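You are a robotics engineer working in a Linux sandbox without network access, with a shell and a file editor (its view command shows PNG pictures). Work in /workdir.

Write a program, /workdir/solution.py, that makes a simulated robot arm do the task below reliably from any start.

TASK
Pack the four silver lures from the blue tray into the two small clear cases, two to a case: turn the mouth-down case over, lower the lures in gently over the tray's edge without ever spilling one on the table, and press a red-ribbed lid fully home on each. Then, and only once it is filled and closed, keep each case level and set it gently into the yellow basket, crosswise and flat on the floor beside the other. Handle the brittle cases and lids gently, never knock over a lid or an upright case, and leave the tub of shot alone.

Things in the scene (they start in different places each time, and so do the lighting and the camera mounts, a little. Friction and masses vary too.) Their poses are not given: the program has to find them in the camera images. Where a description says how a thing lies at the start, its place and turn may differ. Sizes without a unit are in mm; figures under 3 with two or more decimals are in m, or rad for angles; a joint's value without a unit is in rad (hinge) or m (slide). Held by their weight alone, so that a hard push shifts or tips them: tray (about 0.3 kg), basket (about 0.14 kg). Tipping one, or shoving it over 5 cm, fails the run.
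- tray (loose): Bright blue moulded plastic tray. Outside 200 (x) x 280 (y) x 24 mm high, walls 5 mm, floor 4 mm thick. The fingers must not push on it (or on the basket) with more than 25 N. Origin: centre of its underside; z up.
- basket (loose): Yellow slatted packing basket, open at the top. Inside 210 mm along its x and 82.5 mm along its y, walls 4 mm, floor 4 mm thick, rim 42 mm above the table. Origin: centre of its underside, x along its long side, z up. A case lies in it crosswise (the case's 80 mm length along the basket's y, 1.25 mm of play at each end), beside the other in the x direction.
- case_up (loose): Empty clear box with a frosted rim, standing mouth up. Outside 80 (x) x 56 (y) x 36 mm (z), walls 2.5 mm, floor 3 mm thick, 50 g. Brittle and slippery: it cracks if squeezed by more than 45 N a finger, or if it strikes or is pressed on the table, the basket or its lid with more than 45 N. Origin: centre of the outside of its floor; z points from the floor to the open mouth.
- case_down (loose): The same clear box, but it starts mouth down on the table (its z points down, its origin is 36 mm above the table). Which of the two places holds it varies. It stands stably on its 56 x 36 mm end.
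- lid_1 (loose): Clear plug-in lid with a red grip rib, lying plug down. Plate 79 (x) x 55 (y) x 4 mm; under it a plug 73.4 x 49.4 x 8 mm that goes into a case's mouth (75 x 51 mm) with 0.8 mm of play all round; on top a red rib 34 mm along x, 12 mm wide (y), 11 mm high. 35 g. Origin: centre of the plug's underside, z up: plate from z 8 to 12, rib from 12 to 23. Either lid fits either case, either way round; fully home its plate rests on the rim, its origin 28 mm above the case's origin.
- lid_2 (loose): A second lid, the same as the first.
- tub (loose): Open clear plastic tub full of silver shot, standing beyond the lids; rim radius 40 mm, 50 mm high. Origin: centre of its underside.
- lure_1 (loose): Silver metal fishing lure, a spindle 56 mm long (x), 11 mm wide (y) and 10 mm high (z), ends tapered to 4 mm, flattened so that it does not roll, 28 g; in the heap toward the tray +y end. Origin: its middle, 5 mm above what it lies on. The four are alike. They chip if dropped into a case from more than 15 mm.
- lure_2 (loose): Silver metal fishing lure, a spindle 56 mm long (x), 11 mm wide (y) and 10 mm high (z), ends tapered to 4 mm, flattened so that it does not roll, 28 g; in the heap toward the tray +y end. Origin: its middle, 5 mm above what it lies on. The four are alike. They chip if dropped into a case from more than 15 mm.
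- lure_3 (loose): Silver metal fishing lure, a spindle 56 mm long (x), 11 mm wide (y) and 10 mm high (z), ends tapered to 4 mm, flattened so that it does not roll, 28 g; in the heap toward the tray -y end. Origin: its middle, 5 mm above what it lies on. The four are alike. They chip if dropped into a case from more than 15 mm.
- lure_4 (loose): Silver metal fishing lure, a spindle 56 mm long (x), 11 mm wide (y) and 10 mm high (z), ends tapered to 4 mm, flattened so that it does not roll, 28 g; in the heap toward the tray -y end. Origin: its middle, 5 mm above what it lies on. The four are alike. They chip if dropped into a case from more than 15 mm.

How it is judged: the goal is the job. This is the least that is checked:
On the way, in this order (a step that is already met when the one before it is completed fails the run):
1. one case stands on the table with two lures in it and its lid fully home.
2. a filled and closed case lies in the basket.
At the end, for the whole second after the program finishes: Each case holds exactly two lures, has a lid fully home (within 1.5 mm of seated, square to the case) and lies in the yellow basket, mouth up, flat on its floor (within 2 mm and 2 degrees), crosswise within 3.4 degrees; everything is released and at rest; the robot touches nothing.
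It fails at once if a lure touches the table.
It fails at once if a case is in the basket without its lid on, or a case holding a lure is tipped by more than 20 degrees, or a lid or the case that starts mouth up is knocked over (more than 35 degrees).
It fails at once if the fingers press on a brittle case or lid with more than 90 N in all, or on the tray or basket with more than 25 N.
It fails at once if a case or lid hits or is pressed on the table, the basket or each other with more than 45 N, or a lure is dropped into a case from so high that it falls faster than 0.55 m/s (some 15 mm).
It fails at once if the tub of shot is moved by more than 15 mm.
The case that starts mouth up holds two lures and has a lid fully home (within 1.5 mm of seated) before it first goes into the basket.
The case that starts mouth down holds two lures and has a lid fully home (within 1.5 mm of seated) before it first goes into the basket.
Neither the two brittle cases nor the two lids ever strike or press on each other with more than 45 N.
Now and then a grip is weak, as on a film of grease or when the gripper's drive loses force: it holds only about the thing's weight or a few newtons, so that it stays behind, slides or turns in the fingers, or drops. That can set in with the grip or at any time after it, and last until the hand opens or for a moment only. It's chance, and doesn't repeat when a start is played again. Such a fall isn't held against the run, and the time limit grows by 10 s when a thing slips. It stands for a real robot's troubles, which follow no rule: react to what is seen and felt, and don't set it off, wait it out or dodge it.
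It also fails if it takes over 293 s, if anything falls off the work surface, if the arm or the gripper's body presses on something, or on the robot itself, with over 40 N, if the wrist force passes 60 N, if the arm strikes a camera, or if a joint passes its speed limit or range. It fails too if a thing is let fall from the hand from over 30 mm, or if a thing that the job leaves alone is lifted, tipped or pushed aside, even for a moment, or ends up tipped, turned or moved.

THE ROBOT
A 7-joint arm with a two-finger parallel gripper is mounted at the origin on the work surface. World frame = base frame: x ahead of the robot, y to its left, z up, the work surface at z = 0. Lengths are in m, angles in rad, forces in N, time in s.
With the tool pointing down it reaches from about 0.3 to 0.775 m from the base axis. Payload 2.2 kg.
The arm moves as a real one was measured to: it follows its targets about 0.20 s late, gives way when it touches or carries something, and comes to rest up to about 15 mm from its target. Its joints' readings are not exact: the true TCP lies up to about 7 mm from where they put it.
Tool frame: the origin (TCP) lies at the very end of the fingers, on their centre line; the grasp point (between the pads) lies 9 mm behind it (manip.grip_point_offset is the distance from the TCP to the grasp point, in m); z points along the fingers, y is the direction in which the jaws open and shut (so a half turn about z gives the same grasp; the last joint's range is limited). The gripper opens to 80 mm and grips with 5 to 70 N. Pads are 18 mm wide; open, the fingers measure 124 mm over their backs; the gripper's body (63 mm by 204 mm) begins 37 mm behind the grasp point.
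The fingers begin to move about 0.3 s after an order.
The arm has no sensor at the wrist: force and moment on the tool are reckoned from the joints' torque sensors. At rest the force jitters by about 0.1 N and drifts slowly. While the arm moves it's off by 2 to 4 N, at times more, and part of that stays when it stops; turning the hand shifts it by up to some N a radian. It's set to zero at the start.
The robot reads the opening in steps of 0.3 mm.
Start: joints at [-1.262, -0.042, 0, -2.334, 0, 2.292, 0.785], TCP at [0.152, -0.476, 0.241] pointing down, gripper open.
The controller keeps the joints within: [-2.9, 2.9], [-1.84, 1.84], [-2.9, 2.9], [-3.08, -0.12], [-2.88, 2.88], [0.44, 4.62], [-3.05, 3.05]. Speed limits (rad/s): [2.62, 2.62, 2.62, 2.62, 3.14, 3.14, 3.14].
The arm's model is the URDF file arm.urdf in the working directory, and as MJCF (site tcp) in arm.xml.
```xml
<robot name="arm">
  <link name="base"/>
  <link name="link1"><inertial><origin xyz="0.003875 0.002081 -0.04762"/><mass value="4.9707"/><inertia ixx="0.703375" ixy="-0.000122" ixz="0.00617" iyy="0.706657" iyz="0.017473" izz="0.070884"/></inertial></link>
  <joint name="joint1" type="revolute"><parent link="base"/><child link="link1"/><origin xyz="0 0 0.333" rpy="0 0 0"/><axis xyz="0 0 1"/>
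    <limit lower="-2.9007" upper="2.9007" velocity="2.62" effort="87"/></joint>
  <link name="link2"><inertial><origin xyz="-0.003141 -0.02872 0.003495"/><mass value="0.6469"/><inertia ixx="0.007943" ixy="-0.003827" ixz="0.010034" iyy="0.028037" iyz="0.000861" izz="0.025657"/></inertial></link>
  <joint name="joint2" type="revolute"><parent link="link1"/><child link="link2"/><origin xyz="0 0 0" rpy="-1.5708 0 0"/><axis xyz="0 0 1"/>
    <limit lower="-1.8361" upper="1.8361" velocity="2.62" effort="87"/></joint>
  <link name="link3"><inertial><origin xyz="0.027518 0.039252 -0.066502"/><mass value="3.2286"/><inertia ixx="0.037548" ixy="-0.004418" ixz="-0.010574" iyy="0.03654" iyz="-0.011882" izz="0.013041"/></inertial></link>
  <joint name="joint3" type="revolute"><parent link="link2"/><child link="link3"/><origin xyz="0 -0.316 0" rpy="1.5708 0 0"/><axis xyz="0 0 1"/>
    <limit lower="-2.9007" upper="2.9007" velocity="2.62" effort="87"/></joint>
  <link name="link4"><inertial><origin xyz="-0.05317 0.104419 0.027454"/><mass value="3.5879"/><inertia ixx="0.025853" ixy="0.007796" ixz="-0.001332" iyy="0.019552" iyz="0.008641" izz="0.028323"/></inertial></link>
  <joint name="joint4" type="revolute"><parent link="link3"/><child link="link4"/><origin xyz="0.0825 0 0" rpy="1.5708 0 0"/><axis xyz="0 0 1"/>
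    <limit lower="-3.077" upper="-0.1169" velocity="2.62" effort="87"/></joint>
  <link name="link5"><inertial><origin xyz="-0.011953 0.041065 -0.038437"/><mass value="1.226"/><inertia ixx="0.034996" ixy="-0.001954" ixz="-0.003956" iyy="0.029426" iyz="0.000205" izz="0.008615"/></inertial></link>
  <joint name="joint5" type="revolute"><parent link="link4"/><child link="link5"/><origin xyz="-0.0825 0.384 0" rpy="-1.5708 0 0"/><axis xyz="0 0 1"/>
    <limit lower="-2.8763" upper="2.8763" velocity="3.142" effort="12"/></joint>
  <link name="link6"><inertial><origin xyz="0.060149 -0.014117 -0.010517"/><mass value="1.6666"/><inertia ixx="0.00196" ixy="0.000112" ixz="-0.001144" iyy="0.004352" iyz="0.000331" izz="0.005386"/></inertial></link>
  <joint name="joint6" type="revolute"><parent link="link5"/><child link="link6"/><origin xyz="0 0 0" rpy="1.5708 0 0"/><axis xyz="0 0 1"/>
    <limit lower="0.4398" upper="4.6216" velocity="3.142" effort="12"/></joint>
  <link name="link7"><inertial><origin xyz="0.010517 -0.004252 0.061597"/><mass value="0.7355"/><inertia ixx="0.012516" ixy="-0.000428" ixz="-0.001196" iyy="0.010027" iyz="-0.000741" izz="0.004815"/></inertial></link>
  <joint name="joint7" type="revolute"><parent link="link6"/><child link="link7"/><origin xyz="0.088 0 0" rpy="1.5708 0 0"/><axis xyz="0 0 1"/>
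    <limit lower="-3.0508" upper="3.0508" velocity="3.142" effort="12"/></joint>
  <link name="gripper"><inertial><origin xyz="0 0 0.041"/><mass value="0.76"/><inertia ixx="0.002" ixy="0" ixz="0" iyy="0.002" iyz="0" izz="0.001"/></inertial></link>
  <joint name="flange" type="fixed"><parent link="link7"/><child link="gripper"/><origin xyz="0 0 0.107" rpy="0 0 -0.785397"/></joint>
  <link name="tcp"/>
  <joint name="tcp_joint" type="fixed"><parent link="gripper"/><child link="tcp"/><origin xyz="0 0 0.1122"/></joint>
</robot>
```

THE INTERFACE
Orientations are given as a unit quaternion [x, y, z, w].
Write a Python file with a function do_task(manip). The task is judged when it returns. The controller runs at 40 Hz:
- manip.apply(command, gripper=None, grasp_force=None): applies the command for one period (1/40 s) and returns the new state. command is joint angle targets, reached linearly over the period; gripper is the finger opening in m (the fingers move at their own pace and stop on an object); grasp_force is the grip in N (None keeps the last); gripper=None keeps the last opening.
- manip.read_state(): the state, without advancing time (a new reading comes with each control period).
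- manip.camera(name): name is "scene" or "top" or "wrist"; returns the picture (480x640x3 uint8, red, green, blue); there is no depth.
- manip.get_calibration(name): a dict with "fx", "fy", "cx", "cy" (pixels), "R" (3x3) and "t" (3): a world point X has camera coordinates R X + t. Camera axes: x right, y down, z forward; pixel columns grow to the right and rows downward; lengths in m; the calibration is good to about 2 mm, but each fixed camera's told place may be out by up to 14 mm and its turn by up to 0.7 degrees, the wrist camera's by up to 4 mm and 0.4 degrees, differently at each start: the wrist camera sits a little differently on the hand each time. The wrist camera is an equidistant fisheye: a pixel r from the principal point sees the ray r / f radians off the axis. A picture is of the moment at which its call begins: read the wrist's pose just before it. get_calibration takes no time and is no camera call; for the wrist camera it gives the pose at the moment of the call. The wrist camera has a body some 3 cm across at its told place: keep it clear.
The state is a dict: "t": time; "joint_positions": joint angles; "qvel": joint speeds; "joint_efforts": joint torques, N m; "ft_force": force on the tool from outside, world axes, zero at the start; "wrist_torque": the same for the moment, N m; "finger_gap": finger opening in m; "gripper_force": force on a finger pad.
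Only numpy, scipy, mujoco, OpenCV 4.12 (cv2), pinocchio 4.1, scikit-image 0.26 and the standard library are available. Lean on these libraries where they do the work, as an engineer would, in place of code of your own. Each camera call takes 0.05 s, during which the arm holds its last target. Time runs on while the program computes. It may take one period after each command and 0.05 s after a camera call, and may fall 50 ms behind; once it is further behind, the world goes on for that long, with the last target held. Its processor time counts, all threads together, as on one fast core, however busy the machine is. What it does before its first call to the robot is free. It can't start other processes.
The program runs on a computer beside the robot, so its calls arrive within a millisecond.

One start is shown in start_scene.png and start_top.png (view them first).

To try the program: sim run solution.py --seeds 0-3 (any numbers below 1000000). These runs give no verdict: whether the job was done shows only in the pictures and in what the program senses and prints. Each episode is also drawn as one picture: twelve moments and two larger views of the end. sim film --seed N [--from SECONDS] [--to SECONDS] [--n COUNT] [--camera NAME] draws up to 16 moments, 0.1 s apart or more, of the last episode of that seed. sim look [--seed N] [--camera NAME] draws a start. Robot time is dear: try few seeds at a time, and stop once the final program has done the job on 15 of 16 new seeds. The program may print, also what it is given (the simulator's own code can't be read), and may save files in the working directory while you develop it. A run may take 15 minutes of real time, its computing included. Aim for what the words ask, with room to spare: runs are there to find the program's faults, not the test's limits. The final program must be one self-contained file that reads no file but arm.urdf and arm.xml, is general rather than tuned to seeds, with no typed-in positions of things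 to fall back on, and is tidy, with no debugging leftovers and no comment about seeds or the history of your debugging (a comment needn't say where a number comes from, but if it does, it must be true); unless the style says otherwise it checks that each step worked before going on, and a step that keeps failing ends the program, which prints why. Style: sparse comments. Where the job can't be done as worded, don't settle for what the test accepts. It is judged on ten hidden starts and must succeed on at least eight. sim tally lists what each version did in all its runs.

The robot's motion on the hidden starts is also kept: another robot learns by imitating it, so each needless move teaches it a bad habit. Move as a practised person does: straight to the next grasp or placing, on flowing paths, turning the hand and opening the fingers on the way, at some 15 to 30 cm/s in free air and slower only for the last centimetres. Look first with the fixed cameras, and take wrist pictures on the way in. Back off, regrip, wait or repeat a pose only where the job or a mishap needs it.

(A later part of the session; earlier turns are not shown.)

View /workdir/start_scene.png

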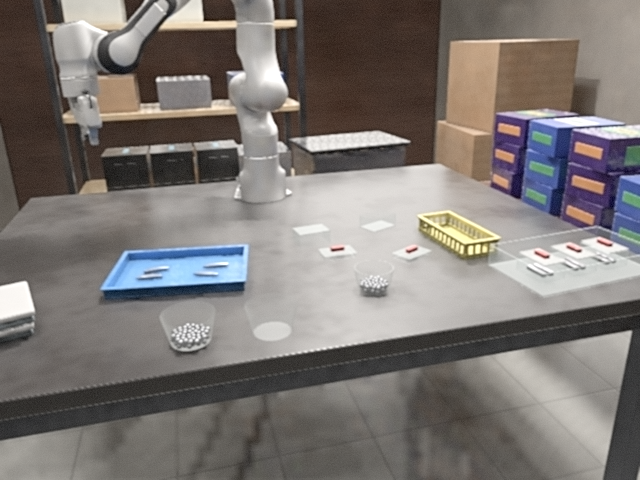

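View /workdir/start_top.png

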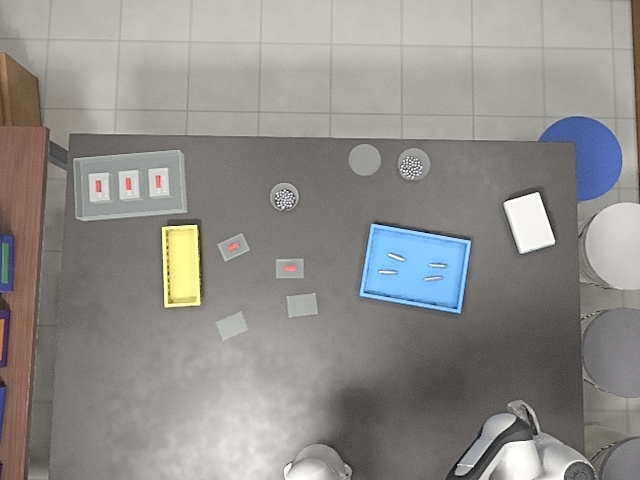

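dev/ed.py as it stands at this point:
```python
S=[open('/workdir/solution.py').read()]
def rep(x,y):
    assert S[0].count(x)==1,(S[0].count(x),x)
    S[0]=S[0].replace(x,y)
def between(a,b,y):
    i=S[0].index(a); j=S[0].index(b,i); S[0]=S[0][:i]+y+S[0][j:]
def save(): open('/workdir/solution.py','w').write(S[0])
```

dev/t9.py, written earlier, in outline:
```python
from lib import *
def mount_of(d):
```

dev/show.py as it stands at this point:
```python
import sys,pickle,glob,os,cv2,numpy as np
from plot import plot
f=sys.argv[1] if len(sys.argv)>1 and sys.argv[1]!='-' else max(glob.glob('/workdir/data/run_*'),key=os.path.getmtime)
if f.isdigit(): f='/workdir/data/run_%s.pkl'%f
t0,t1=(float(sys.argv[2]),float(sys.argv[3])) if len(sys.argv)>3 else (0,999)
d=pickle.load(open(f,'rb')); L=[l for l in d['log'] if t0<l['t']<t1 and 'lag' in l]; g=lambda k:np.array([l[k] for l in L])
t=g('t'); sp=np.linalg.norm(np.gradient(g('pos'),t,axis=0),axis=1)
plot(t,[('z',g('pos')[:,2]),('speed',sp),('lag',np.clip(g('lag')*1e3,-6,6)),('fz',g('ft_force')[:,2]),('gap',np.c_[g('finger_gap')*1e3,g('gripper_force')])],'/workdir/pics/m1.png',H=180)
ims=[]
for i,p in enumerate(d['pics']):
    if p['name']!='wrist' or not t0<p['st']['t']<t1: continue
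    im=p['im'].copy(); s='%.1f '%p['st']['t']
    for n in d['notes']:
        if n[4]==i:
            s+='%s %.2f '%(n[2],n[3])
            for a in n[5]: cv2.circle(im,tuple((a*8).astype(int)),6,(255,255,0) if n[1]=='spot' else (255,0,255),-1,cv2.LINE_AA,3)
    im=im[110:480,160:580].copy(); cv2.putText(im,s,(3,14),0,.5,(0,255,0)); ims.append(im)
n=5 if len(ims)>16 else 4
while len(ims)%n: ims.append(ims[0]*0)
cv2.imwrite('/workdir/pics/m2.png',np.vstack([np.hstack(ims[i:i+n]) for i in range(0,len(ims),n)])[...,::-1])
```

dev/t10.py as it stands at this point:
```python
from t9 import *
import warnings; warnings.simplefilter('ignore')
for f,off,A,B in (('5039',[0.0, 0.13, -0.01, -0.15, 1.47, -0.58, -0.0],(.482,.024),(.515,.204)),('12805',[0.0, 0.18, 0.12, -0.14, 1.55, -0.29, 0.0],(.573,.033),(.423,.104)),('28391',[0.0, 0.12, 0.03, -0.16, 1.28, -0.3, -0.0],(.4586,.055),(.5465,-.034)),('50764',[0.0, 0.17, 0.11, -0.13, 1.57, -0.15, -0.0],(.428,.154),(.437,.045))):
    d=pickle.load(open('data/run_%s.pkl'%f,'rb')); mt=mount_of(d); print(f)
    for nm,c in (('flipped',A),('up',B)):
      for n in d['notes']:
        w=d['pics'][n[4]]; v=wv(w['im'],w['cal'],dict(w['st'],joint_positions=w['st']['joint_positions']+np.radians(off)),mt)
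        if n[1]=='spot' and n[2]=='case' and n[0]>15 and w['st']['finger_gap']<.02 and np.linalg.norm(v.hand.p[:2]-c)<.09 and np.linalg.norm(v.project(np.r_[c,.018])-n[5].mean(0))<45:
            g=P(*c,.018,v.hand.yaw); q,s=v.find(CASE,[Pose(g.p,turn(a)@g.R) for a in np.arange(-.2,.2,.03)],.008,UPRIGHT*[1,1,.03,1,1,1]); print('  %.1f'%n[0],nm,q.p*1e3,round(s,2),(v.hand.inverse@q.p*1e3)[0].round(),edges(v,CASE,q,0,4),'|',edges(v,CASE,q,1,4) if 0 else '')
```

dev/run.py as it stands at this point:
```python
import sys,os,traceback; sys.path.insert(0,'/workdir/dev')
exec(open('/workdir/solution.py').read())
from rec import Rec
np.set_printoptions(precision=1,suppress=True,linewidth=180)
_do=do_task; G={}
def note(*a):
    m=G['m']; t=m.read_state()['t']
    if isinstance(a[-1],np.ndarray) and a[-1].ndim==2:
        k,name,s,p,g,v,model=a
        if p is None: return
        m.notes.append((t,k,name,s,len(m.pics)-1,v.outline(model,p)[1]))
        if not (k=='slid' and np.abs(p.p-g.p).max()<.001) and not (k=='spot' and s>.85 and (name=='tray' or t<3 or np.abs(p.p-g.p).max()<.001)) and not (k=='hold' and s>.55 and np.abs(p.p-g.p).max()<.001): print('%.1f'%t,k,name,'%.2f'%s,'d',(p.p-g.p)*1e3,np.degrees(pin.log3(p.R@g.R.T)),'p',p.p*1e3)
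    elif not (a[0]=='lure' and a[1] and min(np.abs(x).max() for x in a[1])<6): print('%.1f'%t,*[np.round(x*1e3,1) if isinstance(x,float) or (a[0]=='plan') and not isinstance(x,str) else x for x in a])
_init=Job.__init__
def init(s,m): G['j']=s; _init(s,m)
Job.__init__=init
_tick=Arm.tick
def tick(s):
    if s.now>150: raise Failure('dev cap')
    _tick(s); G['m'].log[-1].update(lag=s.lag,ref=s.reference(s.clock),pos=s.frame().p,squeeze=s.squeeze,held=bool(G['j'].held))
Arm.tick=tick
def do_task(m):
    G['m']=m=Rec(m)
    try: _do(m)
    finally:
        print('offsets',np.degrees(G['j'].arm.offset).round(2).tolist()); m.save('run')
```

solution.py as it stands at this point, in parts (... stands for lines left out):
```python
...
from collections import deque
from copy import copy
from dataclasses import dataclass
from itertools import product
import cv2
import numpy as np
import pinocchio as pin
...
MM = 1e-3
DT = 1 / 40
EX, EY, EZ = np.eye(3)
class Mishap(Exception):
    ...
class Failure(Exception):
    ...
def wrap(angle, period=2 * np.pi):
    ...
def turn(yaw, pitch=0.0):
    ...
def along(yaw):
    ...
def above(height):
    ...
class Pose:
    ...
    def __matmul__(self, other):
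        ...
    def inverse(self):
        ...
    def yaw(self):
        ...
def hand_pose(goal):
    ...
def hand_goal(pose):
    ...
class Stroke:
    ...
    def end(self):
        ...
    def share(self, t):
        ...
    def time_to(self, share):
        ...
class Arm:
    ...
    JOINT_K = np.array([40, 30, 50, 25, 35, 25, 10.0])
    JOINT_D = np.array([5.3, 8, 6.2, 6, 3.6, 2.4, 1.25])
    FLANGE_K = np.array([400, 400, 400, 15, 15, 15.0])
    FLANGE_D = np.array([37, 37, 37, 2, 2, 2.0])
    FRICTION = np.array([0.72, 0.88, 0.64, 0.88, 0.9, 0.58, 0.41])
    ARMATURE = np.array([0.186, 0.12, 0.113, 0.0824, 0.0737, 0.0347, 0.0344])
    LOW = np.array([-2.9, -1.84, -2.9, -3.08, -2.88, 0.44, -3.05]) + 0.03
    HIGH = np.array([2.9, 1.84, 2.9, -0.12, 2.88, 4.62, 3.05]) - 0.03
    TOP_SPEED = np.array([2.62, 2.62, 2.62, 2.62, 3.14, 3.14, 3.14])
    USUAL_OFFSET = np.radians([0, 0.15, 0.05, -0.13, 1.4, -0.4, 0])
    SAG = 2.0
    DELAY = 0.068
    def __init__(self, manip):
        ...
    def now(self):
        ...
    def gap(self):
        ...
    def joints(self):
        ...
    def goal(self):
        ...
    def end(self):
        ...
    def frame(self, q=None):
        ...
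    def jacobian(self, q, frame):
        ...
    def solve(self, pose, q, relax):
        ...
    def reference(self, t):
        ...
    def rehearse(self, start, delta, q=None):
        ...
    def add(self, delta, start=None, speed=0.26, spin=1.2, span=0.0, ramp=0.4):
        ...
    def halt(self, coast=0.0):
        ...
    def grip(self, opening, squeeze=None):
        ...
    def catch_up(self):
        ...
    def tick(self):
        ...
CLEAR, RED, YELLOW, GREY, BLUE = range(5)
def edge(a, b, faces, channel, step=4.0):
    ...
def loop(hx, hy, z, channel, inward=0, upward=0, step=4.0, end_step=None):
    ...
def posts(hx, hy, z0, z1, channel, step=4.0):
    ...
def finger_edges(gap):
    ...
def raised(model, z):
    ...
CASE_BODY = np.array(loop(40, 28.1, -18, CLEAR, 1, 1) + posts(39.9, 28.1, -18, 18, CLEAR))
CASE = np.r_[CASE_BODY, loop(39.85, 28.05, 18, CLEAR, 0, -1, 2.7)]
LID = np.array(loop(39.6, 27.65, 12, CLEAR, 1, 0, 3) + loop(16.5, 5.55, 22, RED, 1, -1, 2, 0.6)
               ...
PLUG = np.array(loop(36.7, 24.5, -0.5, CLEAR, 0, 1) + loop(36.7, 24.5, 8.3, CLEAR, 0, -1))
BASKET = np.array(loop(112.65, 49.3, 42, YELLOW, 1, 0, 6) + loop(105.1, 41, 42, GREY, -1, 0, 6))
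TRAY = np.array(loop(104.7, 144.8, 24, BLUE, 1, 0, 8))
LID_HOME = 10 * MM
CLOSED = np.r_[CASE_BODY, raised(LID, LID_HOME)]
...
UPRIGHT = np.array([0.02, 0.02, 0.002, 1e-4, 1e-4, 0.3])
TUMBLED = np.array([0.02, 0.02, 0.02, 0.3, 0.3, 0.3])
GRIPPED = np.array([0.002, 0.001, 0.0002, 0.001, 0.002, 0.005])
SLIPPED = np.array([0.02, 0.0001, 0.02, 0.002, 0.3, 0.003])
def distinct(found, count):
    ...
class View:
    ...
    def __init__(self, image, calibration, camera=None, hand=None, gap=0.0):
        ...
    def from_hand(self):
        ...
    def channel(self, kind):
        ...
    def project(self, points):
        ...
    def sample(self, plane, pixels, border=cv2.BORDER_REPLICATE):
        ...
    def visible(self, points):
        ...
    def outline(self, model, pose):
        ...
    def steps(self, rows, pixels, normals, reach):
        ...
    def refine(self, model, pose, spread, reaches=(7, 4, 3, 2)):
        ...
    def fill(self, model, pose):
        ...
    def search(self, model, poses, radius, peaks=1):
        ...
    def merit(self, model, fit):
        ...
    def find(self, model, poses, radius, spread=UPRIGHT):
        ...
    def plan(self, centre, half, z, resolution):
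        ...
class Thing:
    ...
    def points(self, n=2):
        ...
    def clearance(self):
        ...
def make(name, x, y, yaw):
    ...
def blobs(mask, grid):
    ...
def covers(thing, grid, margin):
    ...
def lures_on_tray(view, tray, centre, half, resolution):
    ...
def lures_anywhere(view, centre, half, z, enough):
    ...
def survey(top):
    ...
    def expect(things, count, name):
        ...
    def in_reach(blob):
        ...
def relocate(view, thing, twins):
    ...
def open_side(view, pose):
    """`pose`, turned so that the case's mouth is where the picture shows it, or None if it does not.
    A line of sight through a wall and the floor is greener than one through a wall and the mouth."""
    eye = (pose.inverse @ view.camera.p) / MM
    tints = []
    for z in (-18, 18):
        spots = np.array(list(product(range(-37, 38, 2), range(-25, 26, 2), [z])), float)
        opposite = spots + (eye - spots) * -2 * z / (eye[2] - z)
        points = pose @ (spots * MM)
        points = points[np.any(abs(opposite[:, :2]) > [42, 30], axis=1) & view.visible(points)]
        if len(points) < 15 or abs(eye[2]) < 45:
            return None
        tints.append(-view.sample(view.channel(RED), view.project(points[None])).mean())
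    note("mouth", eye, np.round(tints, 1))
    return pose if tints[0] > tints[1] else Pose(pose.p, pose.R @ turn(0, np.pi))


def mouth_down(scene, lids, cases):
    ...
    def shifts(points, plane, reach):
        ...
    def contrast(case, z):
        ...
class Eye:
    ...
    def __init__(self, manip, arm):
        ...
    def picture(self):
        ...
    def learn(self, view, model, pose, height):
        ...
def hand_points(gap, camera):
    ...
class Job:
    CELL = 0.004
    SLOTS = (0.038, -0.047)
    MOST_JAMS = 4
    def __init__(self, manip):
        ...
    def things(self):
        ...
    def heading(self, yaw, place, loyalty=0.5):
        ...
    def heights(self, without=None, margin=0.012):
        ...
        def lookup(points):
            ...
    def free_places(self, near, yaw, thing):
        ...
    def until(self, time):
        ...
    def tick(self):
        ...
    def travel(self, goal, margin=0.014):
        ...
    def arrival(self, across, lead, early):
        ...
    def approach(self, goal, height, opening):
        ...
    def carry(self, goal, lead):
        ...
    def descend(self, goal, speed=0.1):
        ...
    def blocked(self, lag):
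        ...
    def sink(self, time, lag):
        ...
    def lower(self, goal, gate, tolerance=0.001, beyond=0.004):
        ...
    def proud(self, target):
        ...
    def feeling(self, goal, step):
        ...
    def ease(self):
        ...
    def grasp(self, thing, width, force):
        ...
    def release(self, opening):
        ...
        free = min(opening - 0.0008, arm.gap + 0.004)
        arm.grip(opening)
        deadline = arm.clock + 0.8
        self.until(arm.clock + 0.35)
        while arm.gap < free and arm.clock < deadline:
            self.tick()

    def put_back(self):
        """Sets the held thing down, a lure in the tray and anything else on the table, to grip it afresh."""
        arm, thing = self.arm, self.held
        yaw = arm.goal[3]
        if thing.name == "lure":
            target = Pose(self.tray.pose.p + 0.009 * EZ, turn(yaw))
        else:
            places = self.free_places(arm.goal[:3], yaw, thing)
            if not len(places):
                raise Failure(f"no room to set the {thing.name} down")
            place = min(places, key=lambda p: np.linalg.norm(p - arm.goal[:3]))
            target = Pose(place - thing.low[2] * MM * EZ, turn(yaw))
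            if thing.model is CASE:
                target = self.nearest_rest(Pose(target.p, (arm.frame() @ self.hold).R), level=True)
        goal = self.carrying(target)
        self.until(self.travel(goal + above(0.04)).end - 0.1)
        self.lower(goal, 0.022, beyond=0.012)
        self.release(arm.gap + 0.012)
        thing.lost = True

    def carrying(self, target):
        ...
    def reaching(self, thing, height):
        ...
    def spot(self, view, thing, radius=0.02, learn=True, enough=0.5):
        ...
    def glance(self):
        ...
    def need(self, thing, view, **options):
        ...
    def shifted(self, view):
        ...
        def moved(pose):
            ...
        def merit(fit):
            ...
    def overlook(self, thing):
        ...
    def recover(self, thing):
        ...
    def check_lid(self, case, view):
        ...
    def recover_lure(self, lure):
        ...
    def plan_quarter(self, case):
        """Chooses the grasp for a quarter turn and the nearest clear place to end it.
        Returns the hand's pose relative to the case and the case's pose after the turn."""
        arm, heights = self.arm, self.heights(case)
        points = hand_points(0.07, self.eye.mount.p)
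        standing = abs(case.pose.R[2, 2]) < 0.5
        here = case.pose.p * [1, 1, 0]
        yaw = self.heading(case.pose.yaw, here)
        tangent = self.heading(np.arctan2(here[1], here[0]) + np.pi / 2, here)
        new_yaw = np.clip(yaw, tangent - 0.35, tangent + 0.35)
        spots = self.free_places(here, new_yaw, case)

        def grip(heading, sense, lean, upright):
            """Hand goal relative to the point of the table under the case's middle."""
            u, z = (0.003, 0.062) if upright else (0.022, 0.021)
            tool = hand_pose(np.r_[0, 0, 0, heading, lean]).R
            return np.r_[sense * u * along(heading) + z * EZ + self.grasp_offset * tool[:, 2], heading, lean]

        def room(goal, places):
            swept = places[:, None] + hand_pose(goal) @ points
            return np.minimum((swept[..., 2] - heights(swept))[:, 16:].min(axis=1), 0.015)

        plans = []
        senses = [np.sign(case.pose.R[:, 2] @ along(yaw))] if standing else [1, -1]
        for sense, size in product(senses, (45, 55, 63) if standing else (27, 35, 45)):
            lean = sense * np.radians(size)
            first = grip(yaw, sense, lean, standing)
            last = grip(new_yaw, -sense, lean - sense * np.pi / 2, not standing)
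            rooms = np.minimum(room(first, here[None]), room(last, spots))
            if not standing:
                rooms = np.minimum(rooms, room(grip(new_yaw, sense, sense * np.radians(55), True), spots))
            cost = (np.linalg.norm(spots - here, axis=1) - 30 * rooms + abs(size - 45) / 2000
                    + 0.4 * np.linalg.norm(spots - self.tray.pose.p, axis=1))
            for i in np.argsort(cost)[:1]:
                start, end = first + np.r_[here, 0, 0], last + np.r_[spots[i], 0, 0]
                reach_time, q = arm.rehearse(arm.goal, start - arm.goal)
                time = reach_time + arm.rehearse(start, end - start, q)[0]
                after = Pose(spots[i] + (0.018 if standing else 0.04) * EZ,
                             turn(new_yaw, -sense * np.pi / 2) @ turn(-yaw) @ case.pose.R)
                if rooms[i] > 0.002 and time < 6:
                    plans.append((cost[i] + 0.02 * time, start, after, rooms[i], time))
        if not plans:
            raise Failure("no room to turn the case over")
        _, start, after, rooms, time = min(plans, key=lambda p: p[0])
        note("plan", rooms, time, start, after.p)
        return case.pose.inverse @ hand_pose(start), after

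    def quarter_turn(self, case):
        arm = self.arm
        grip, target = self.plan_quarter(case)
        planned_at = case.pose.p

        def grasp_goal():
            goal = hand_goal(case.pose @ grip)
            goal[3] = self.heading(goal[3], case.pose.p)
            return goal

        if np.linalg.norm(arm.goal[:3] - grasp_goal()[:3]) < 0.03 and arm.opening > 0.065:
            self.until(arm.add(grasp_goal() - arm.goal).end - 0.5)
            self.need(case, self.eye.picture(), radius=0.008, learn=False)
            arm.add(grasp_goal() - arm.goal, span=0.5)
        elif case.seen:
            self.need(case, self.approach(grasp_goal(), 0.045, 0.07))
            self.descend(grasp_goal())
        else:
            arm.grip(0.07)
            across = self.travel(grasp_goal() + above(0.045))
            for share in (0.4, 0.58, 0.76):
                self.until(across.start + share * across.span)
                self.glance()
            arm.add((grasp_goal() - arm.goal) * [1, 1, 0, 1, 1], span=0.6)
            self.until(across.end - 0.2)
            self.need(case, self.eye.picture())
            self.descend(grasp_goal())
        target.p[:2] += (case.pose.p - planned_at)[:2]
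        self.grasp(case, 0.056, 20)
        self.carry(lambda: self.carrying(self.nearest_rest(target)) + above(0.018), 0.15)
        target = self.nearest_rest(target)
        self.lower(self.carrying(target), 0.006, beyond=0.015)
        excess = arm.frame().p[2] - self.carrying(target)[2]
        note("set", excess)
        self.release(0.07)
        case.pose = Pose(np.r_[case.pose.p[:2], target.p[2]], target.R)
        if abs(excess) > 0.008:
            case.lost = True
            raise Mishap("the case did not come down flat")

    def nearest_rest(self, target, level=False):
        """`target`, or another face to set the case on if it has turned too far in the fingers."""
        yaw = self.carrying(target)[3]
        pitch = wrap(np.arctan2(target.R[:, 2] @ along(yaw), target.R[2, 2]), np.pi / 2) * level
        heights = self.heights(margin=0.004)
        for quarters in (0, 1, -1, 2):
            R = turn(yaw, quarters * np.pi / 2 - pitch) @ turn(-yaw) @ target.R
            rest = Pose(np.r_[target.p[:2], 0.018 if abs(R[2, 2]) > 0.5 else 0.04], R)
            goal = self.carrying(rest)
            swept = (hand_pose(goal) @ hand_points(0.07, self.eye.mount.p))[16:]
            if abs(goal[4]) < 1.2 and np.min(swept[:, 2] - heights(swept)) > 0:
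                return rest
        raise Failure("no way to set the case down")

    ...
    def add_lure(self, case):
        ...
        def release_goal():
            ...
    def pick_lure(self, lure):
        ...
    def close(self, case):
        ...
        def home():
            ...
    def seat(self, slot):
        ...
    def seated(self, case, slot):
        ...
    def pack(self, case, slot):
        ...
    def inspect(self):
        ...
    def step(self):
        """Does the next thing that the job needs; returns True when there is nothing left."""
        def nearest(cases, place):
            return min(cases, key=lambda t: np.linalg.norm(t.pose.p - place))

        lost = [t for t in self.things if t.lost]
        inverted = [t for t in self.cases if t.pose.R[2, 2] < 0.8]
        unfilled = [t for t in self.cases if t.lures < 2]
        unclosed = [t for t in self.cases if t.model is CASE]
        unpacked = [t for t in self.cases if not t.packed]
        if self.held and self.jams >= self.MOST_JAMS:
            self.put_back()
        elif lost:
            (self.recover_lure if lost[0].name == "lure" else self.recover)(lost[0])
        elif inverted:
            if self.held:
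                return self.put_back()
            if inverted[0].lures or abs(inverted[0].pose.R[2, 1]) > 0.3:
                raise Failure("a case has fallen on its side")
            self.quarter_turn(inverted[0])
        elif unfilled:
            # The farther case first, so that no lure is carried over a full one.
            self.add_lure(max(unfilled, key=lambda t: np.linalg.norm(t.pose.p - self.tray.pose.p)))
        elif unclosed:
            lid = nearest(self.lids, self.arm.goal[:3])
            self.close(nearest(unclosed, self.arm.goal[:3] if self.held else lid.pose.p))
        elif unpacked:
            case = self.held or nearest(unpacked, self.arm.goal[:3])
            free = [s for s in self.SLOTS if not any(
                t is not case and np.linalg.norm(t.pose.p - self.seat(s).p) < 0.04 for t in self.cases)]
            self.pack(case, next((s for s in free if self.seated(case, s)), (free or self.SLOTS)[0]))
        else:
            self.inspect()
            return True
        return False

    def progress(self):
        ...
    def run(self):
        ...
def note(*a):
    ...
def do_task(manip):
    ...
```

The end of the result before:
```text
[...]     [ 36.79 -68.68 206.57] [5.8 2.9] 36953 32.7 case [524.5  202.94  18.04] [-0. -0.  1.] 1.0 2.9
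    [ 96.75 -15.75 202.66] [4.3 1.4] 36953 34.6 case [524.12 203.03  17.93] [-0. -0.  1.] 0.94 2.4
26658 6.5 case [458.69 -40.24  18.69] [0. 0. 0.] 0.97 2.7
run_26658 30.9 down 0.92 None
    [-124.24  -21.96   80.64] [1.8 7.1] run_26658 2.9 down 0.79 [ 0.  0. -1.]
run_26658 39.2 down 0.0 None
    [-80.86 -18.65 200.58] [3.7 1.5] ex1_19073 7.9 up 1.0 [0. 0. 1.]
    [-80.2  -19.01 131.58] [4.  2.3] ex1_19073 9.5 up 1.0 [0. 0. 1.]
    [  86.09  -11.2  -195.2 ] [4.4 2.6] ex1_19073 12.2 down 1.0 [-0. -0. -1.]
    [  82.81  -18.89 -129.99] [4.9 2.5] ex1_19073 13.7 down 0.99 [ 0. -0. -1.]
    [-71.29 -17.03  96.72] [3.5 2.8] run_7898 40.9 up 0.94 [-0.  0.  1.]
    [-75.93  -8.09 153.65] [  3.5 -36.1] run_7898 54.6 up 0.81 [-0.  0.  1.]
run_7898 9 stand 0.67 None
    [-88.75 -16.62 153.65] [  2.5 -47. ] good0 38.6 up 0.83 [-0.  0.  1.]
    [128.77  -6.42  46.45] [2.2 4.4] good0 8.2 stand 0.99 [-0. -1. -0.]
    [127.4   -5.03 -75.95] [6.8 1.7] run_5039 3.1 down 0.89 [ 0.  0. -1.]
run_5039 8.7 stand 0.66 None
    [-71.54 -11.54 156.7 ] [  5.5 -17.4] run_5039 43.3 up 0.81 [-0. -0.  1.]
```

```bash
cd /workdir/dev; python3 - <<'E'
from ed import *
rep("tints.append(-view.sample(view.channel(RED), view.project(points[None])).mean())","tints.append(-np.median(view.sample(view.channel(RED), view.project(points[None]))))")
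rep('''    def put_back(self):''','''    def put_back(self, roomy=False):''')
rep('''        yaw = arm.goal[3]
        if thing.name == "lure":''','''        yaw = self.heading(np.pi / 2, arm.goal[:3]) if roomy else arm.goal[3]
        if thing.name == "lure":''')
rep('''            place = min(places, key=lambda p: np.linalg.norm(p - arm.goal[:3]))
            target = Pose(place - thing.low[2] * MM * EZ, turn(yaw))
            if thing.model is CASE:
                target = self.nearest_rest(Pose(target.p, (arm.frame() @ self.hold).R), level=True)
''','''            others = np.concatenate([t.pose @ t.points(3) for t in self.things if t is not thing])
            place = min(places, key=lambda p: np.linalg.norm(p - arm.goal[:3])
                        - 10 * roomy * np.linalg.norm(others - p, axis=1).min())
            target = Pose(place - thing.low[2] * MM * EZ, turn(yaw))
            if thing.model is CASE:
                as_held = turn(yaw - arm.goal[3]) @ (hand_pose(arm.goal) @ self.hold).R
                target = self.nearest_rest(Pose(target.p, as_held), level=True)
''')
rep('''                if rooms[i] > 0.002 and time < 6:''','''                if rooms[i] > 0.002 and time < 4:''')
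rep('''        if not plans:
            raise Failure("no room to turn the case over")
''','''        if not plans:
            return None, None
''')
rep('''        Returns the hand's pose relative to the case and the case's pose after the turn."""''','''        Returns the hand's pose relative to the case and the case's pose after the turn, if there is room."""''')
rep('''        planned_at = case.pose.p
''','''        if grip is None:
            return self.move_aside(case)
        planned_at = case.pose.p
''')
rep('''    def nearest_rest(self''','''    def move_aside(self, case):
        """Takes an open case from above and sets it flat where there is most room."""
        def grasp_goal():
            height = 0.021 if abs(case.pose.R[2, 2]) < 0.5 else -0.001
            return np.r_[case.pose.p + height * EZ, self.heading(case.pose.yaw, case.pose.p), 0]

        self.need(case, self.approach(grasp_goal(), 0.05, 0.07))
        self.descend(grasp_goal())
        self.grasp(case, 0.056, 20)
        self.put_back(roomy=True)

    def nearest_rest(self''')
between('''        elif inverted:''','''        elif unfilled:''','''        elif askew or inverted:
            case = (askew + inverted)[0]
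            if abs(case.pose.R[2, 1]) > 0.5 or (case.lures and case in inverted):
                raise Failure("a case has fallen over in a way that the fingers cannot mend")
            if self.held:
                self.put_back()
            else:
                (self.move_aside if askew else self.quarter_turn)(case)
''')
rep('''        unpacked = [t for''','''        askew = [t for t in unclosed if abs(t.pose.R[2]).max() < 0.995 or t.clearance > 0.006]
        unpacked = [t for''')
save()
E
cat > t16.py <<'E'
from t9 import *
ims=[]
for f in ('29549','15213','26658','12088','28391'):
    d=pickle.load(open('data/run_%s.pkl'%f,'rb')); mt=mount_of(d); seen=set()
    for n in d['notes']:
        if n[1]=='hold' and n[2]=='lid' and n[4]<len(d['pics']) and n[4] not in seen:
            seen.add(n[4]); w=d['pics'][n[4]]; v=wv(w['im'],w['cal'],dict(w['st'],joint_positions=w['st']['joint_positions']+Arm.USUAL_OFFSET),mt); h=v.from_hand()
            if v.hand.p[2]>.052 or v.hand.p[2]<.035: continue
            l,s=h.find(LID,[Pose(np.array([0,0,.0138]),np.diag([1.,-1,-1]))],.004,GRIPPED)
            h.confusing=h.outline(np.r_[LID,PLUG],l)[1:]
            dz=.018 if v.hand.p[2]>.046 else .010
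            c,s2=h.find(CASE_BODY,[Pose(l.p+[0,0,dz],l.R)],.004,np.array([.01,.01,.00005,1e-4,1e-4,.1]))
            print(f,'%.1f'%n[0],'z %.1f'%(v.hand.p[2]*1e3),'JAM' if dz>.015 else '   ',(c.p-l.p)[:2]*1e3,round(np.degrees(wrap(c.yaw-l.yaw)),2),round(s,2),round(s2,2),l.p*1e3,'lag',[x['lag']*1e3 for x in d['log'] if x['t']>n[0]-.45][0])
            if dz>.015: ims.append(draw(h,[(CASE_BODY,c)],(260,170,520,430),3))
sheet(ims,2)
E
python3 t16.py
```

View /workdir/pics/m0.png

```text
29549 42.0 z 36.0     [-6.03  3.61] -0.02 0.95 0.04 [-0.01 -0.11 13.86] lag [ 0.14 -0.13 -0.33]
29549 44.1 z 42.4     [ 0.07 -0.41] -0.05 0.92 1.0 [-0.09 -0.39 13.75] lag [-0.06  0.01 -0.25]
29549 47.8 z 35.2     [-5.9   3.65] -0.03 0.69 0.04 [ 1.79 -0.01 13.79] lag [ 0.13 -0.04 -0.3 ]
29549 49.6 z 49.2 JAM [-0.41 -0.83] 0.01 0.87 1.0 [-0.03 -0.03 13.75] lag [ 0.14 -0.16  0.19]
29549 51.5 z 41.6     [-0.13 -0.27] 0.1 0.91 1.0 [ 0.07 -0.17 13.75] lag [-0.77 -0.16 -1.67]
15213 40.7 z 36.6     [-6.49  3.31] -0.05 1.0 0.07 [-0.36  0.15 13.84] lag [ 0.08  0.06 -0.08]
15213 51.5 z 35.6     [-6.19  3.12] -0.13 1.0 0.1 [-1.29  0.19 13.77] lag [-0.13 -0.23 -0.3 ]
15213 53.0 z 49.6 JAM [-0.63 -0.27] -0.64 1.0 1.0 [-1.43  0.18 13.76] lag [-0.01 -0.13  0.63]
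15213 54.3 z 49.6 JAM [-0.29 -0.59] -0.03 1.0 1.0 [-1.43  0.17 13.77] lag [0.39 0.01 0.11]
15213 55.9 z 42.0     [ 0.65 -0.48] -0.46 1.0 1.0 [-1.35  0.21 13.76] lag [ 0.1  -0.07 -0.12]
15213 59.4 z 37.0     [-6.85  3.67] -0.06 0.72 0.04 [ 1.67 -0.02 13.85] lag [ 0.14 -0.18 -0.31]
15213 61.6 z 43.2     [-0.81  0.24] -0.7 0.98 1.0 [-0.45  0.08 13.87] lag [-0.14  0.3  -0.3 ]
26658 51.4 z 35.5     [-8.24  2.39] -0.14 0.93 0.19 [ 0.08  0.04 13.81] lag [ 0.12 -0.13 -0.3 ]
26658 54.0 z 39.9     [ 0.09 -1.  ] -0.45 0.77 1.0 [-0.46  0.95 13.77] lag [-0.15  0.05  0.07]
26658 58.1 z 35.9     [-5.19  2.41] 0.85 0.9 0.13 [ 0.16  0.03 13.81] lag [ 0.28 -0.21 -0.33]
26658 60.6 z 42.0     [-0.64 -0.41] 0.82 0.94 1.0 [-0.02  0.03 13.79] lag [-0.08 -0.08 -0.16]
12088 42.4 z 41.7     [-0.25 -0.29] 0.08 0.87 1.0 [ 0.01 -0.47 13.75] lag [-0.06 -0.05 -0.07]
12088 46.0 z 35.6     [-6.34  4.05] -0.03 0.71 0.04 [ 1.69 -0.25 13.8 ] lag [ 0.15 -0.28 -0.22]
12088 48.4 z 40.0     [ 0.62 -0.84] -0.88 0.65 1.0 [-1.17  0.32 13.78] lag [-0.11  0.04 -0.24]
28391 40.1 z 45.1     [-4.7   1.86] -0.6 0.7 0.11 [ 1.59 -0.35 13.86] lag [ 0.23 -0.11 -0.35]
28391 45.6 z 44.6     [-4.61  2.88] -0.47 0.7 0.18 [ 1.72 -0.28 13.84] lag [ 0.27 -0.14 -0.3 ]
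```

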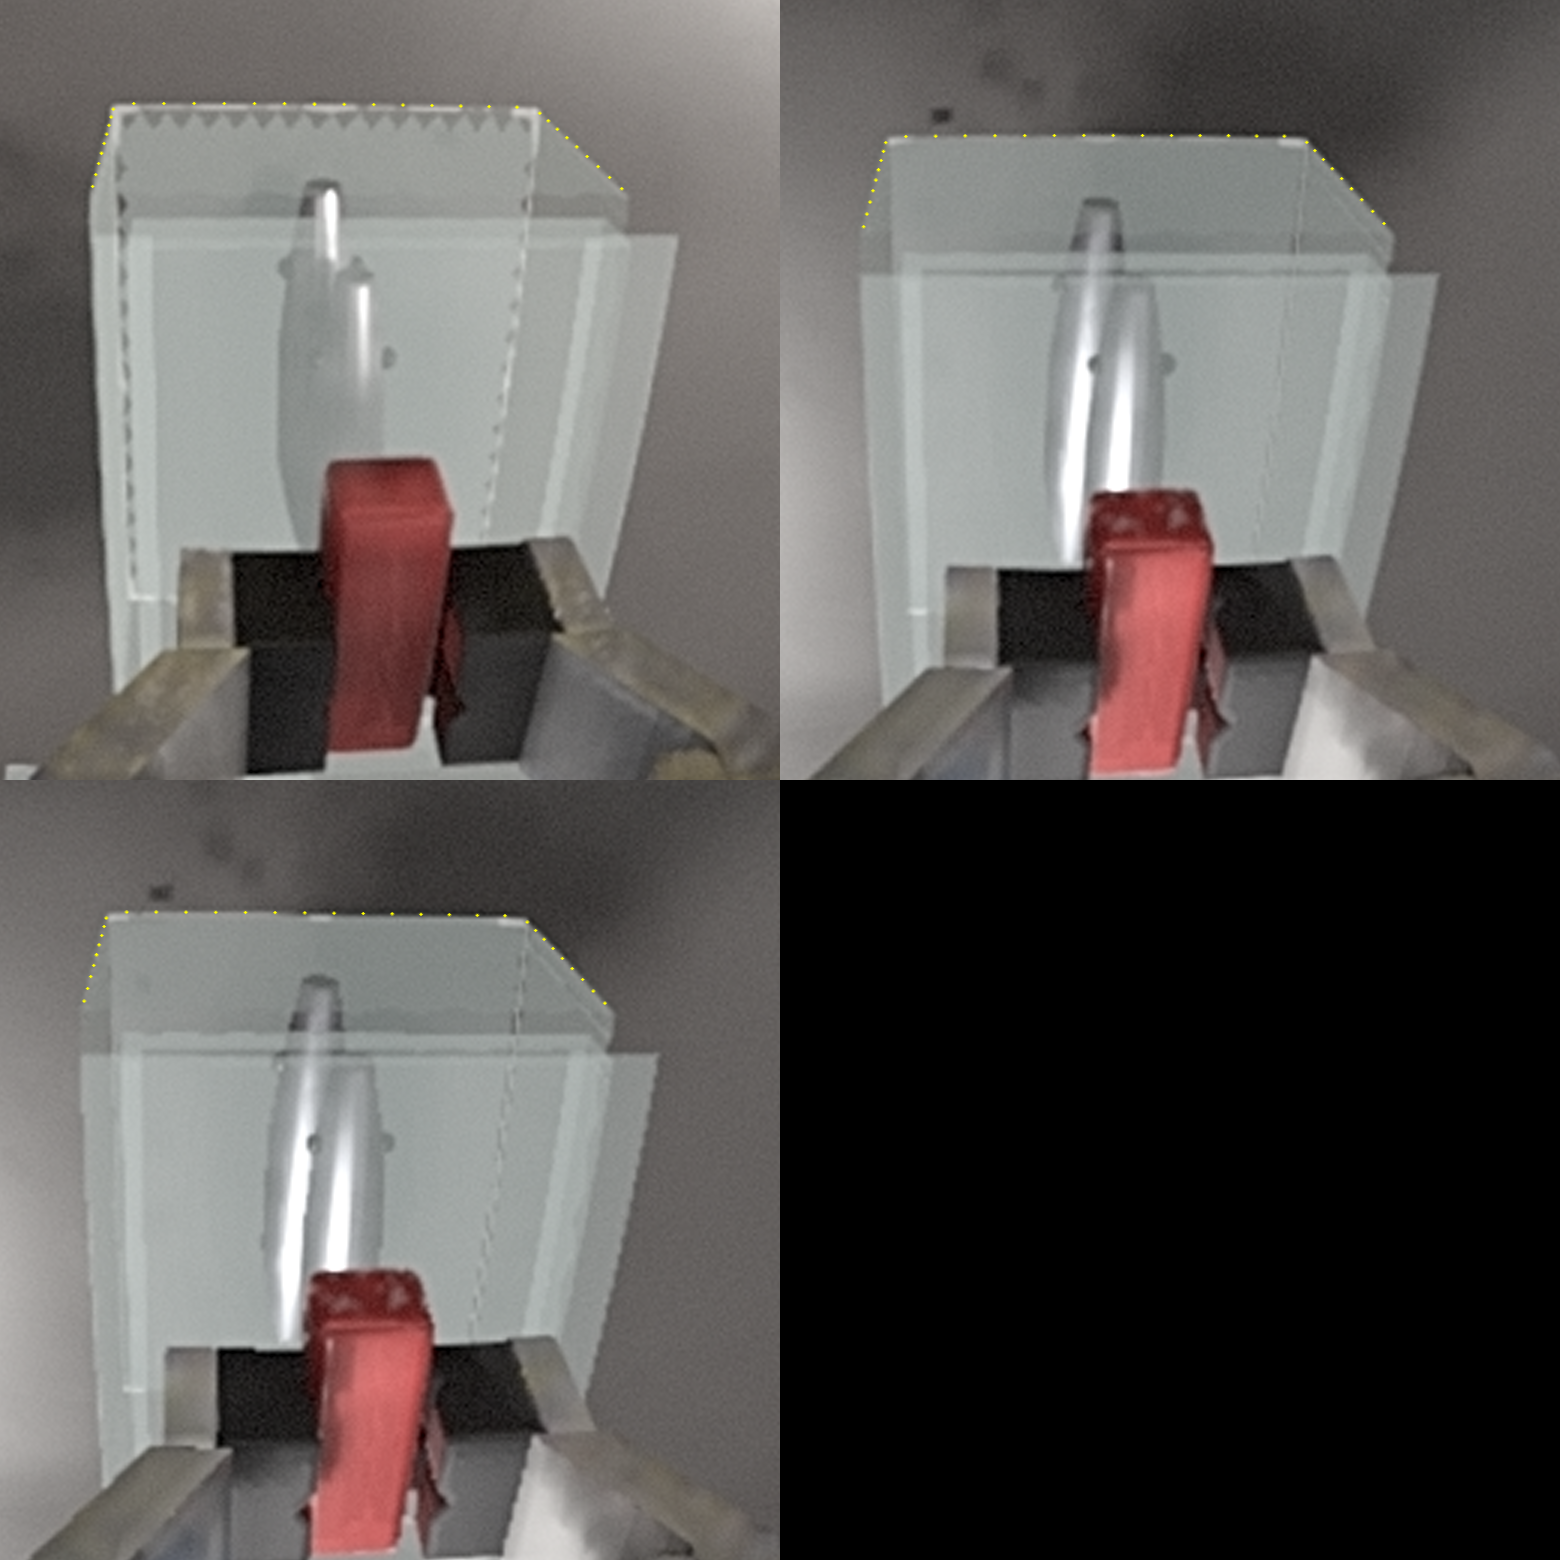

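```bash
cd /workdir; sed -i "s/elif not (a\[0\]=='lure'/elif a[0] not in ('in',) and not (a[0]=='lure'/; s/not (k=='spot' and s>.85 and (name=='tray' or t<3 or np.abs(p.p-g.p).max()<.001))/not (k=='spot' and s>.7 and (name=='tray' or t<3 or np.abs(p.p-g.p).max()<.003))/" dev/run.py; sim run dev/run.py --seeds 20,22,23 | cut -c1-170 | head -130
```

```text
seed 20: ran (66.83 s, 0.3 s of it while the program computed)
  peaks (forces smoothed over 0.04 s; joint_speed as a share of its limit): {'wrist_N': 7.32, 'joint_speed': 0.62}
  printed:
    0.4 plan 15.0 2574.8 [ 484.5  114.8   14.8 1951.3 -785.4] [478.6 129.4  40. ]
    7.1 set 1.0
    7.5 plan 15.0 1770.0 [ 486.2  145.    57.  1951.3 -959.9] [487.7 121.1  18. ]
    8.9 spot case 1.00 d [ 1.3 -3.6  0. ] [-0.  -0.  -0.1] p [489.  137.5  40.5]
    12.5 set 0.3
    14.6 spot tray 0.53 d [-0.2 11.7  0.8] [-0.   0.  -0.6] p [ 492.1 -225.1    0.8]
    14.6 lure [array([ 1.2, -7. ,  0. ])]
    17.8 spot case 0.86 d [ 0.7 -5.6  0.3] [0.  0.  0.5] p [481.3 272.1  18.3]
    21.8 spot tray 0.55 d [ -1.  -10.4  -0. ] [-0.   0.   0.1] p [ 491.1 -235.5   -0. ]
    45.9 proud -0.3 -0.2 [-0.5 -0.3 -1.9] 0.6
    52.3 proud -0.4 -0.3 [-0.7  0.  -1.8] 0.2
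    58.4 proud 0.6 0.7 [-0.4 -0.3 -1.9] -0.1
    64.1 proud 0.8 0.9 [-0.6 -0.2 -2. ] -0.8
    65.4 final case 0.64 d [ 0.1  0.6 -0.3] [-0.   0.  -0.3] p [549.  410.   22.2]
    65.4 final case 0.69 d [ 0.4  0.5 -0.3] [-0.   0.1 -0.4] p [465.  400.   21.8]
    offsets [0.0, 0.19, 0.1, -0.15, 1.67, -0.26, -0.0]
    saved /workdir/data/run_11824.pkl
seed 22: ran (66.78 s, 0.26 s of it while the program computed)
  peaks (forces smoothed over 0.04 s; joint_speed as a share of its limit): {'wrist_N': 8.99, 'joint_speed': 0.47}
  printed:
    0.3 plan 15.0 1274.1 [ 512.5  217.6   13.8 2000.6  610.9] [519.5 202.2  40. ]
    7.2 set -0.3
    7.6 plan 15.0 1277.3 [ 524.3  198.8   57.  2000.6  959.9] [522.6 202.7  18. ]
    12.7 set -0.8
    44.7 proud -0.2 0.0 [-0.8 -0.2 -2. ] 0.4
    50.4 proud -0.7 -0.5 [-0.9  0.  -2. ] 0.2
    57.2 proud 1.1 1.2 [-0.4 -0.4 -1.8] -0.4
    64.0 proud 0.2 0.3 [-0.4 -0.4 -1.9] -0.4
    65.3 final case 0.69 d [0.7 0.6 0.3] [-0.1  0.1 -0.3] p [415.2 472.5  22.2]
    65.3 final case 0.72 d [-0.1  0.5 -0. ] [-0.   0.1 -0.8] p [499.2 478.9  22.7]
    offsets [0.0, 0.13, -0.01, -0.13, 1.45, -0.58, -0.0]
    saved /workdir/data/run_36953.pkl
seed 23: ran (69.08 s, 0.31 s of it while the program computed)
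  peaks (forces smoothed over 0.04 s; joint_speed as a share of its limit): {'wrist_N': 6.91, 'joint_speed': 0.71}
  printed:
    0.4 plan 3.6 2501.3 [ 547.2  145.7   13.2 1222.  -471.2] [533.4 162.6  40. ]
    2.8 spot case 0.50 d [ 5.9  9.2 -5.3] [0.  0.  2.6] p [620.4  43.1  12.7]
    3.3 spot case 0.97 d [-0.8  6.   1.2] [-0.  -0.  -0.4] p [552.6 168.6  19.2]
    7.5 set 0.2
    7.8 plan 15.0 1845.8 [  532.    174.5    58.   1506.6 -1099.6] [531.7 169.7  18. ]
    13.2 set -0.3
    44.1 spot case 0.50 d [ 0.3  0.5 -0. ] [ 0.  -0.  -0.2] p [617.5  43.4  18. ]
    45.7 proud -0.2 -0.1 [-0.6  0.2 -1.6] -0.0
    47.6 spot lid 0.99 d [-4.5  0.5  0.4] [ 0.   0.  -0.1] p [656.6 240.8   0.4]
    49.6 spot case 0.61 d [-0.3  0.8 -0. ] [-0.   0.  -0.1] p [534.8 171.1  18.3]
    50.6 proud 7.2 7.4 [-0.9 -0.3 -1.9] 0.3
    50.6 s: the lid did not go home
    51.0 spot case 0.55 d [ 0.6 -0.1 -0. ] [-0.  0. -0.] p [535.4 170.9  18.3]
    52.8 proud -0.4 -0.3 [-0.5 -0.1 -1.8] 0.3
    58.6 proud 1.2 1.3 [-0.4 -0.3 -1.9] -0.6
    66.4 proud -0.3 -0.1 [-0.3 -0.4 -1.9] -0.3
    67.7 final case 0.72 d [-0.7 -0.3  1.1] [-0.   0.1 -0.5] p [497.1 405.8  23.6]
    67.7 final case 0.76 d [ 1.1  0.3 -0.5] [-0.1  0.1  0.2] p [413.7 412.4  21. ]
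    offsets [0.0, 0.15, 0.05, -0.16, 1.76, -0.47, 0.0]
    saved /workdir/data/run_4032.pkl
seed 20 drawn, picture: /workdir/pics/film_40_20.png
seed 22 drawn, picture: /workdir/pics/film_40_22.png
seed 23 drawn, picture: /workdir/pics/film_40_23.png
3 run
```

```bash
cd /workdir; python3 dev/show.py 11824 14 23; cd dev; sed -i "s/for f in ('29549'.*/for f in ('11824','36953','4032'):/; s/v.hand.p\[2\]<.035/v.hand.p[2]<.039/" t16.py; python3 t16.py; cd ..; python3 - <<'E'
import pickle,numpy as np
np.set_printoptions(precision=2,suppress=True,linewidth=150)
for f,a,b in (('4032',49.5,50.7),('29549',48.5,49.6)):
    d=pickle.load(open('data/run_%s.pkl'%f,'rb'))
    for l in d['log'][::2]:
        if a<l['t']<b: print(round(l['t'],2),l['pos']*1e3,l['ref'][:3]*1e3,np.degrees(l['ref'][3]).round(2),l['ft_force'])
E
```

View /workdir/pics/m2.png

```text
11824 45.9 z 42.6     [-1.88 -0.78] 0.63 0.72 1.0 [ 1.73 -0.16 13.78] lag [-0.19  0.23  0.02]
11824 52.3 z 42.2     [ 0.07 -0.47] -0.25 0.91 1.0 [-0.29 -0.09 13.8 ] lag [-0.13 -0.15 -0.01]
36953 44.7 z 42.2     [ 0.33 -0.31] -0.21 0.83 1.0 [-0.08 -0.32 13.76] lag [ 0.13  0.02 -0.  ]
36953 50.4 z 41.7     [-0.49 -0.34] 0.28 0.85 1.0 [-0.28 -0.27 13.76] lag [ 0.06 -0.08 -0.32]
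4032 45.7 z 42.1     [-0.06 -0.42] -0.57 0.71 0.9 [-0.43  0.18 13.81] lag [-0.04 -0.18  0.2 ]
4032 50.6 z 49.9 JAM [-0.94 -0.95] 0.1 0.94 0.84 [-0.35  0.12 13.8 ] lag [ 0.27  0.02 -0.09]
4032 52.8 z 42.3     [-0.25 -0.33] 0.22 0.9 0.87 [-0.26  0.04 13.8 ] lag [-0.04  0.04  0.24]
49.55 [548.52 177.42  82.44] [540.22 173.25  81.53] 86.24 [-10.78  -0.13  -0.37]
49.65 [538.11 172.29  79.39] [535.46 170.56  77.54] 86.85 [-9.33  0.22 -0.14]
49.7 [535.74 171.35  77.3 ] [535.03 170.48  75.38] 86.89 [-9.73 -0.54 -0.32]
49.75 [534.49 171.04  75.53] [534.91 170.71  73.47] 86.88 [-10.83   0.55  -0.58]
49.8 [534.41 171.05  74.19] [534.79 170.99  71.59] 86.86 [-8.96  0.79 -1.04]
49.85 [534.5  171.13  72.9 ] [534.68 171.22  69.41] 86.84 [-9.41  2.03  0.23]
49.9 [534.52 171.18  71.19] [534.62 171.36  66.72] 86.84 [-9.93  2.03 -0.88]
49.95 [534.44 171.21  68.77] [534.6  171.4   63.53] 86.83 [-9.95  0.27 -0.15]
50.0 [534.35 171.25  65.62] [534.6  171.4   60.19] 86.83 [-10.43   0.71   0.34]
50.05 [534.3  171.31  62.06] [534.6  171.4   57.29] 86.83 [-10.09   1.48  -0.68]
50.1 [534.29 171.36  58.69] [534.6  171.4   55.22] 86.83 [-9.43 -0.82 -0.55]
50.15 [534.32 171.38  56.08] [534.6  171.4   53.99] 86.83 [-10.08   0.01  -1.31]
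50.2 [534.35 171.39  54.39] [534.6  171.4   53.18] 86.83 [-9.79  0.99 -1.31]
50.25 [534.38 171.42  53.35] [534.6  171.4   52.32] 86.83 [-9.35  0.07 -0.92]
50.3 [534.46 171.47  52.55] [534.6  171.4   51.33] 86.83 [-9.77  0.68 -0.38]
50.35 [534.52 171.51  51.64] [534.6  171.4   50.33] 86.83 [-9.58  0.1  -0.47]
50.4 [534.6  171.55  50.72] [534.6  171.4   49.33] 86.83 [-9.92 -0.34 -0.96]
50.45 [534.67 171.55  49.8 ] [534.6  171.4   48.33] 86.83 [-9.27 -1.21  0.6 ]
50.5 [535.01 171.55  49.34] [534.6  171.4   47.33] 86.83 [-10.3   -1.31   3.22]
50.55 [535.49 171.67  49.55] [534.6  171.4   46.33] 86.83 [-9.4  -1.29  1.69]
50.65 [535.71 171.66  49.23] [534.6  171.4   46.76] 86.83 [-8.62 -1.12  3.47]
48.6 [509.99 112.22  78.91] [508.62 110.39  76.55] 104.69 [-1.31 -2.03  0.95]
48.65 [508.15 111.19  77.1 ] [508.55 110.42  74.49] 104.68 [-0.11 -0.94 -0.1 ]
48.7 [507.44 110.93  75.74] [508.66 110.63  72.76] 104.63 [ 1.45 -0.38 -0.33]
48.75 [507.77 111.07  74.61] [508.8  110.87  71.09] 104.58 [ 0.96 -0.91  0.05]
48.8 [508.17 111.22  73.26] [508.92 111.07  69.07] 104.53 [-0.35 -1.63  0.8 ]
48.85 [508.46 111.3   71.3 ] [508.99 111.2   66.45] 104.5 [ 0.7  -1.63  0.96]
48.9 [508.61 111.28  68.54] [509.01 111.23  63.24] 104.5 [-0.41 -0.48  0.84]
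48.95 [508.66 111.18  65.04] [509.01 111.24  59.9 ] 104.5 [0.37 0.15 2.02]
49.0 [508.69 111.12  61.28] [509.01 111.24  56.99] 104.5 [ 1.13  0.19 -0.36]
49.05 [508.76 111.16  57.9 ] [509.01 111.24  54.93] 104.5 [-0.45  0.04  1.14]
49.1 [508.81 111.26  55.39] [509.01 111.24  53.7 ] 104.5 [-0.84 -1.31  0.1 ]
49.15 [508.88 111.4   53.9 ] [509.01 111.24  52.89] 104.5 [-1.51 -0.37 -0.18]
49.2 [508.93 111.55  53.05] [509.01 111.24  52.03] 104.5 [-1.   -0.77 -0.31]
49.25 [508.99 111.67  52.39] [509.01 111.24  51.04] 104.5 [ 0.46 -0.27 -0.05]
49.3 [509.06 111.68  51.59] [509.01 111.24  50.04] 104.5 [-0.43 -0.49  0.73]
49.35 [509.09 111.65  50.71] [509.01 111.24  49.04] 104.5 [-0.48 -0.32  0.37]
49.4 [509.1  111.58  49.78] [509.01 111.24  48.04] 104.5 [-0.95 -0.46 -0.11]
49.45 [509.24 111.45  48.96] [509.01 111.24  47.04] 104.5 [-1.95 -2.    4.02]
49.5 [509.68 111.47  48.89] [509.01 111.24  46.04] 104.5 [-0.61 -1.4   4.89]
49.55 [510.04 111.57  49.04] [509.01 111.24  45.04] 104.5 [-0.4  -0.84  3.76]
```

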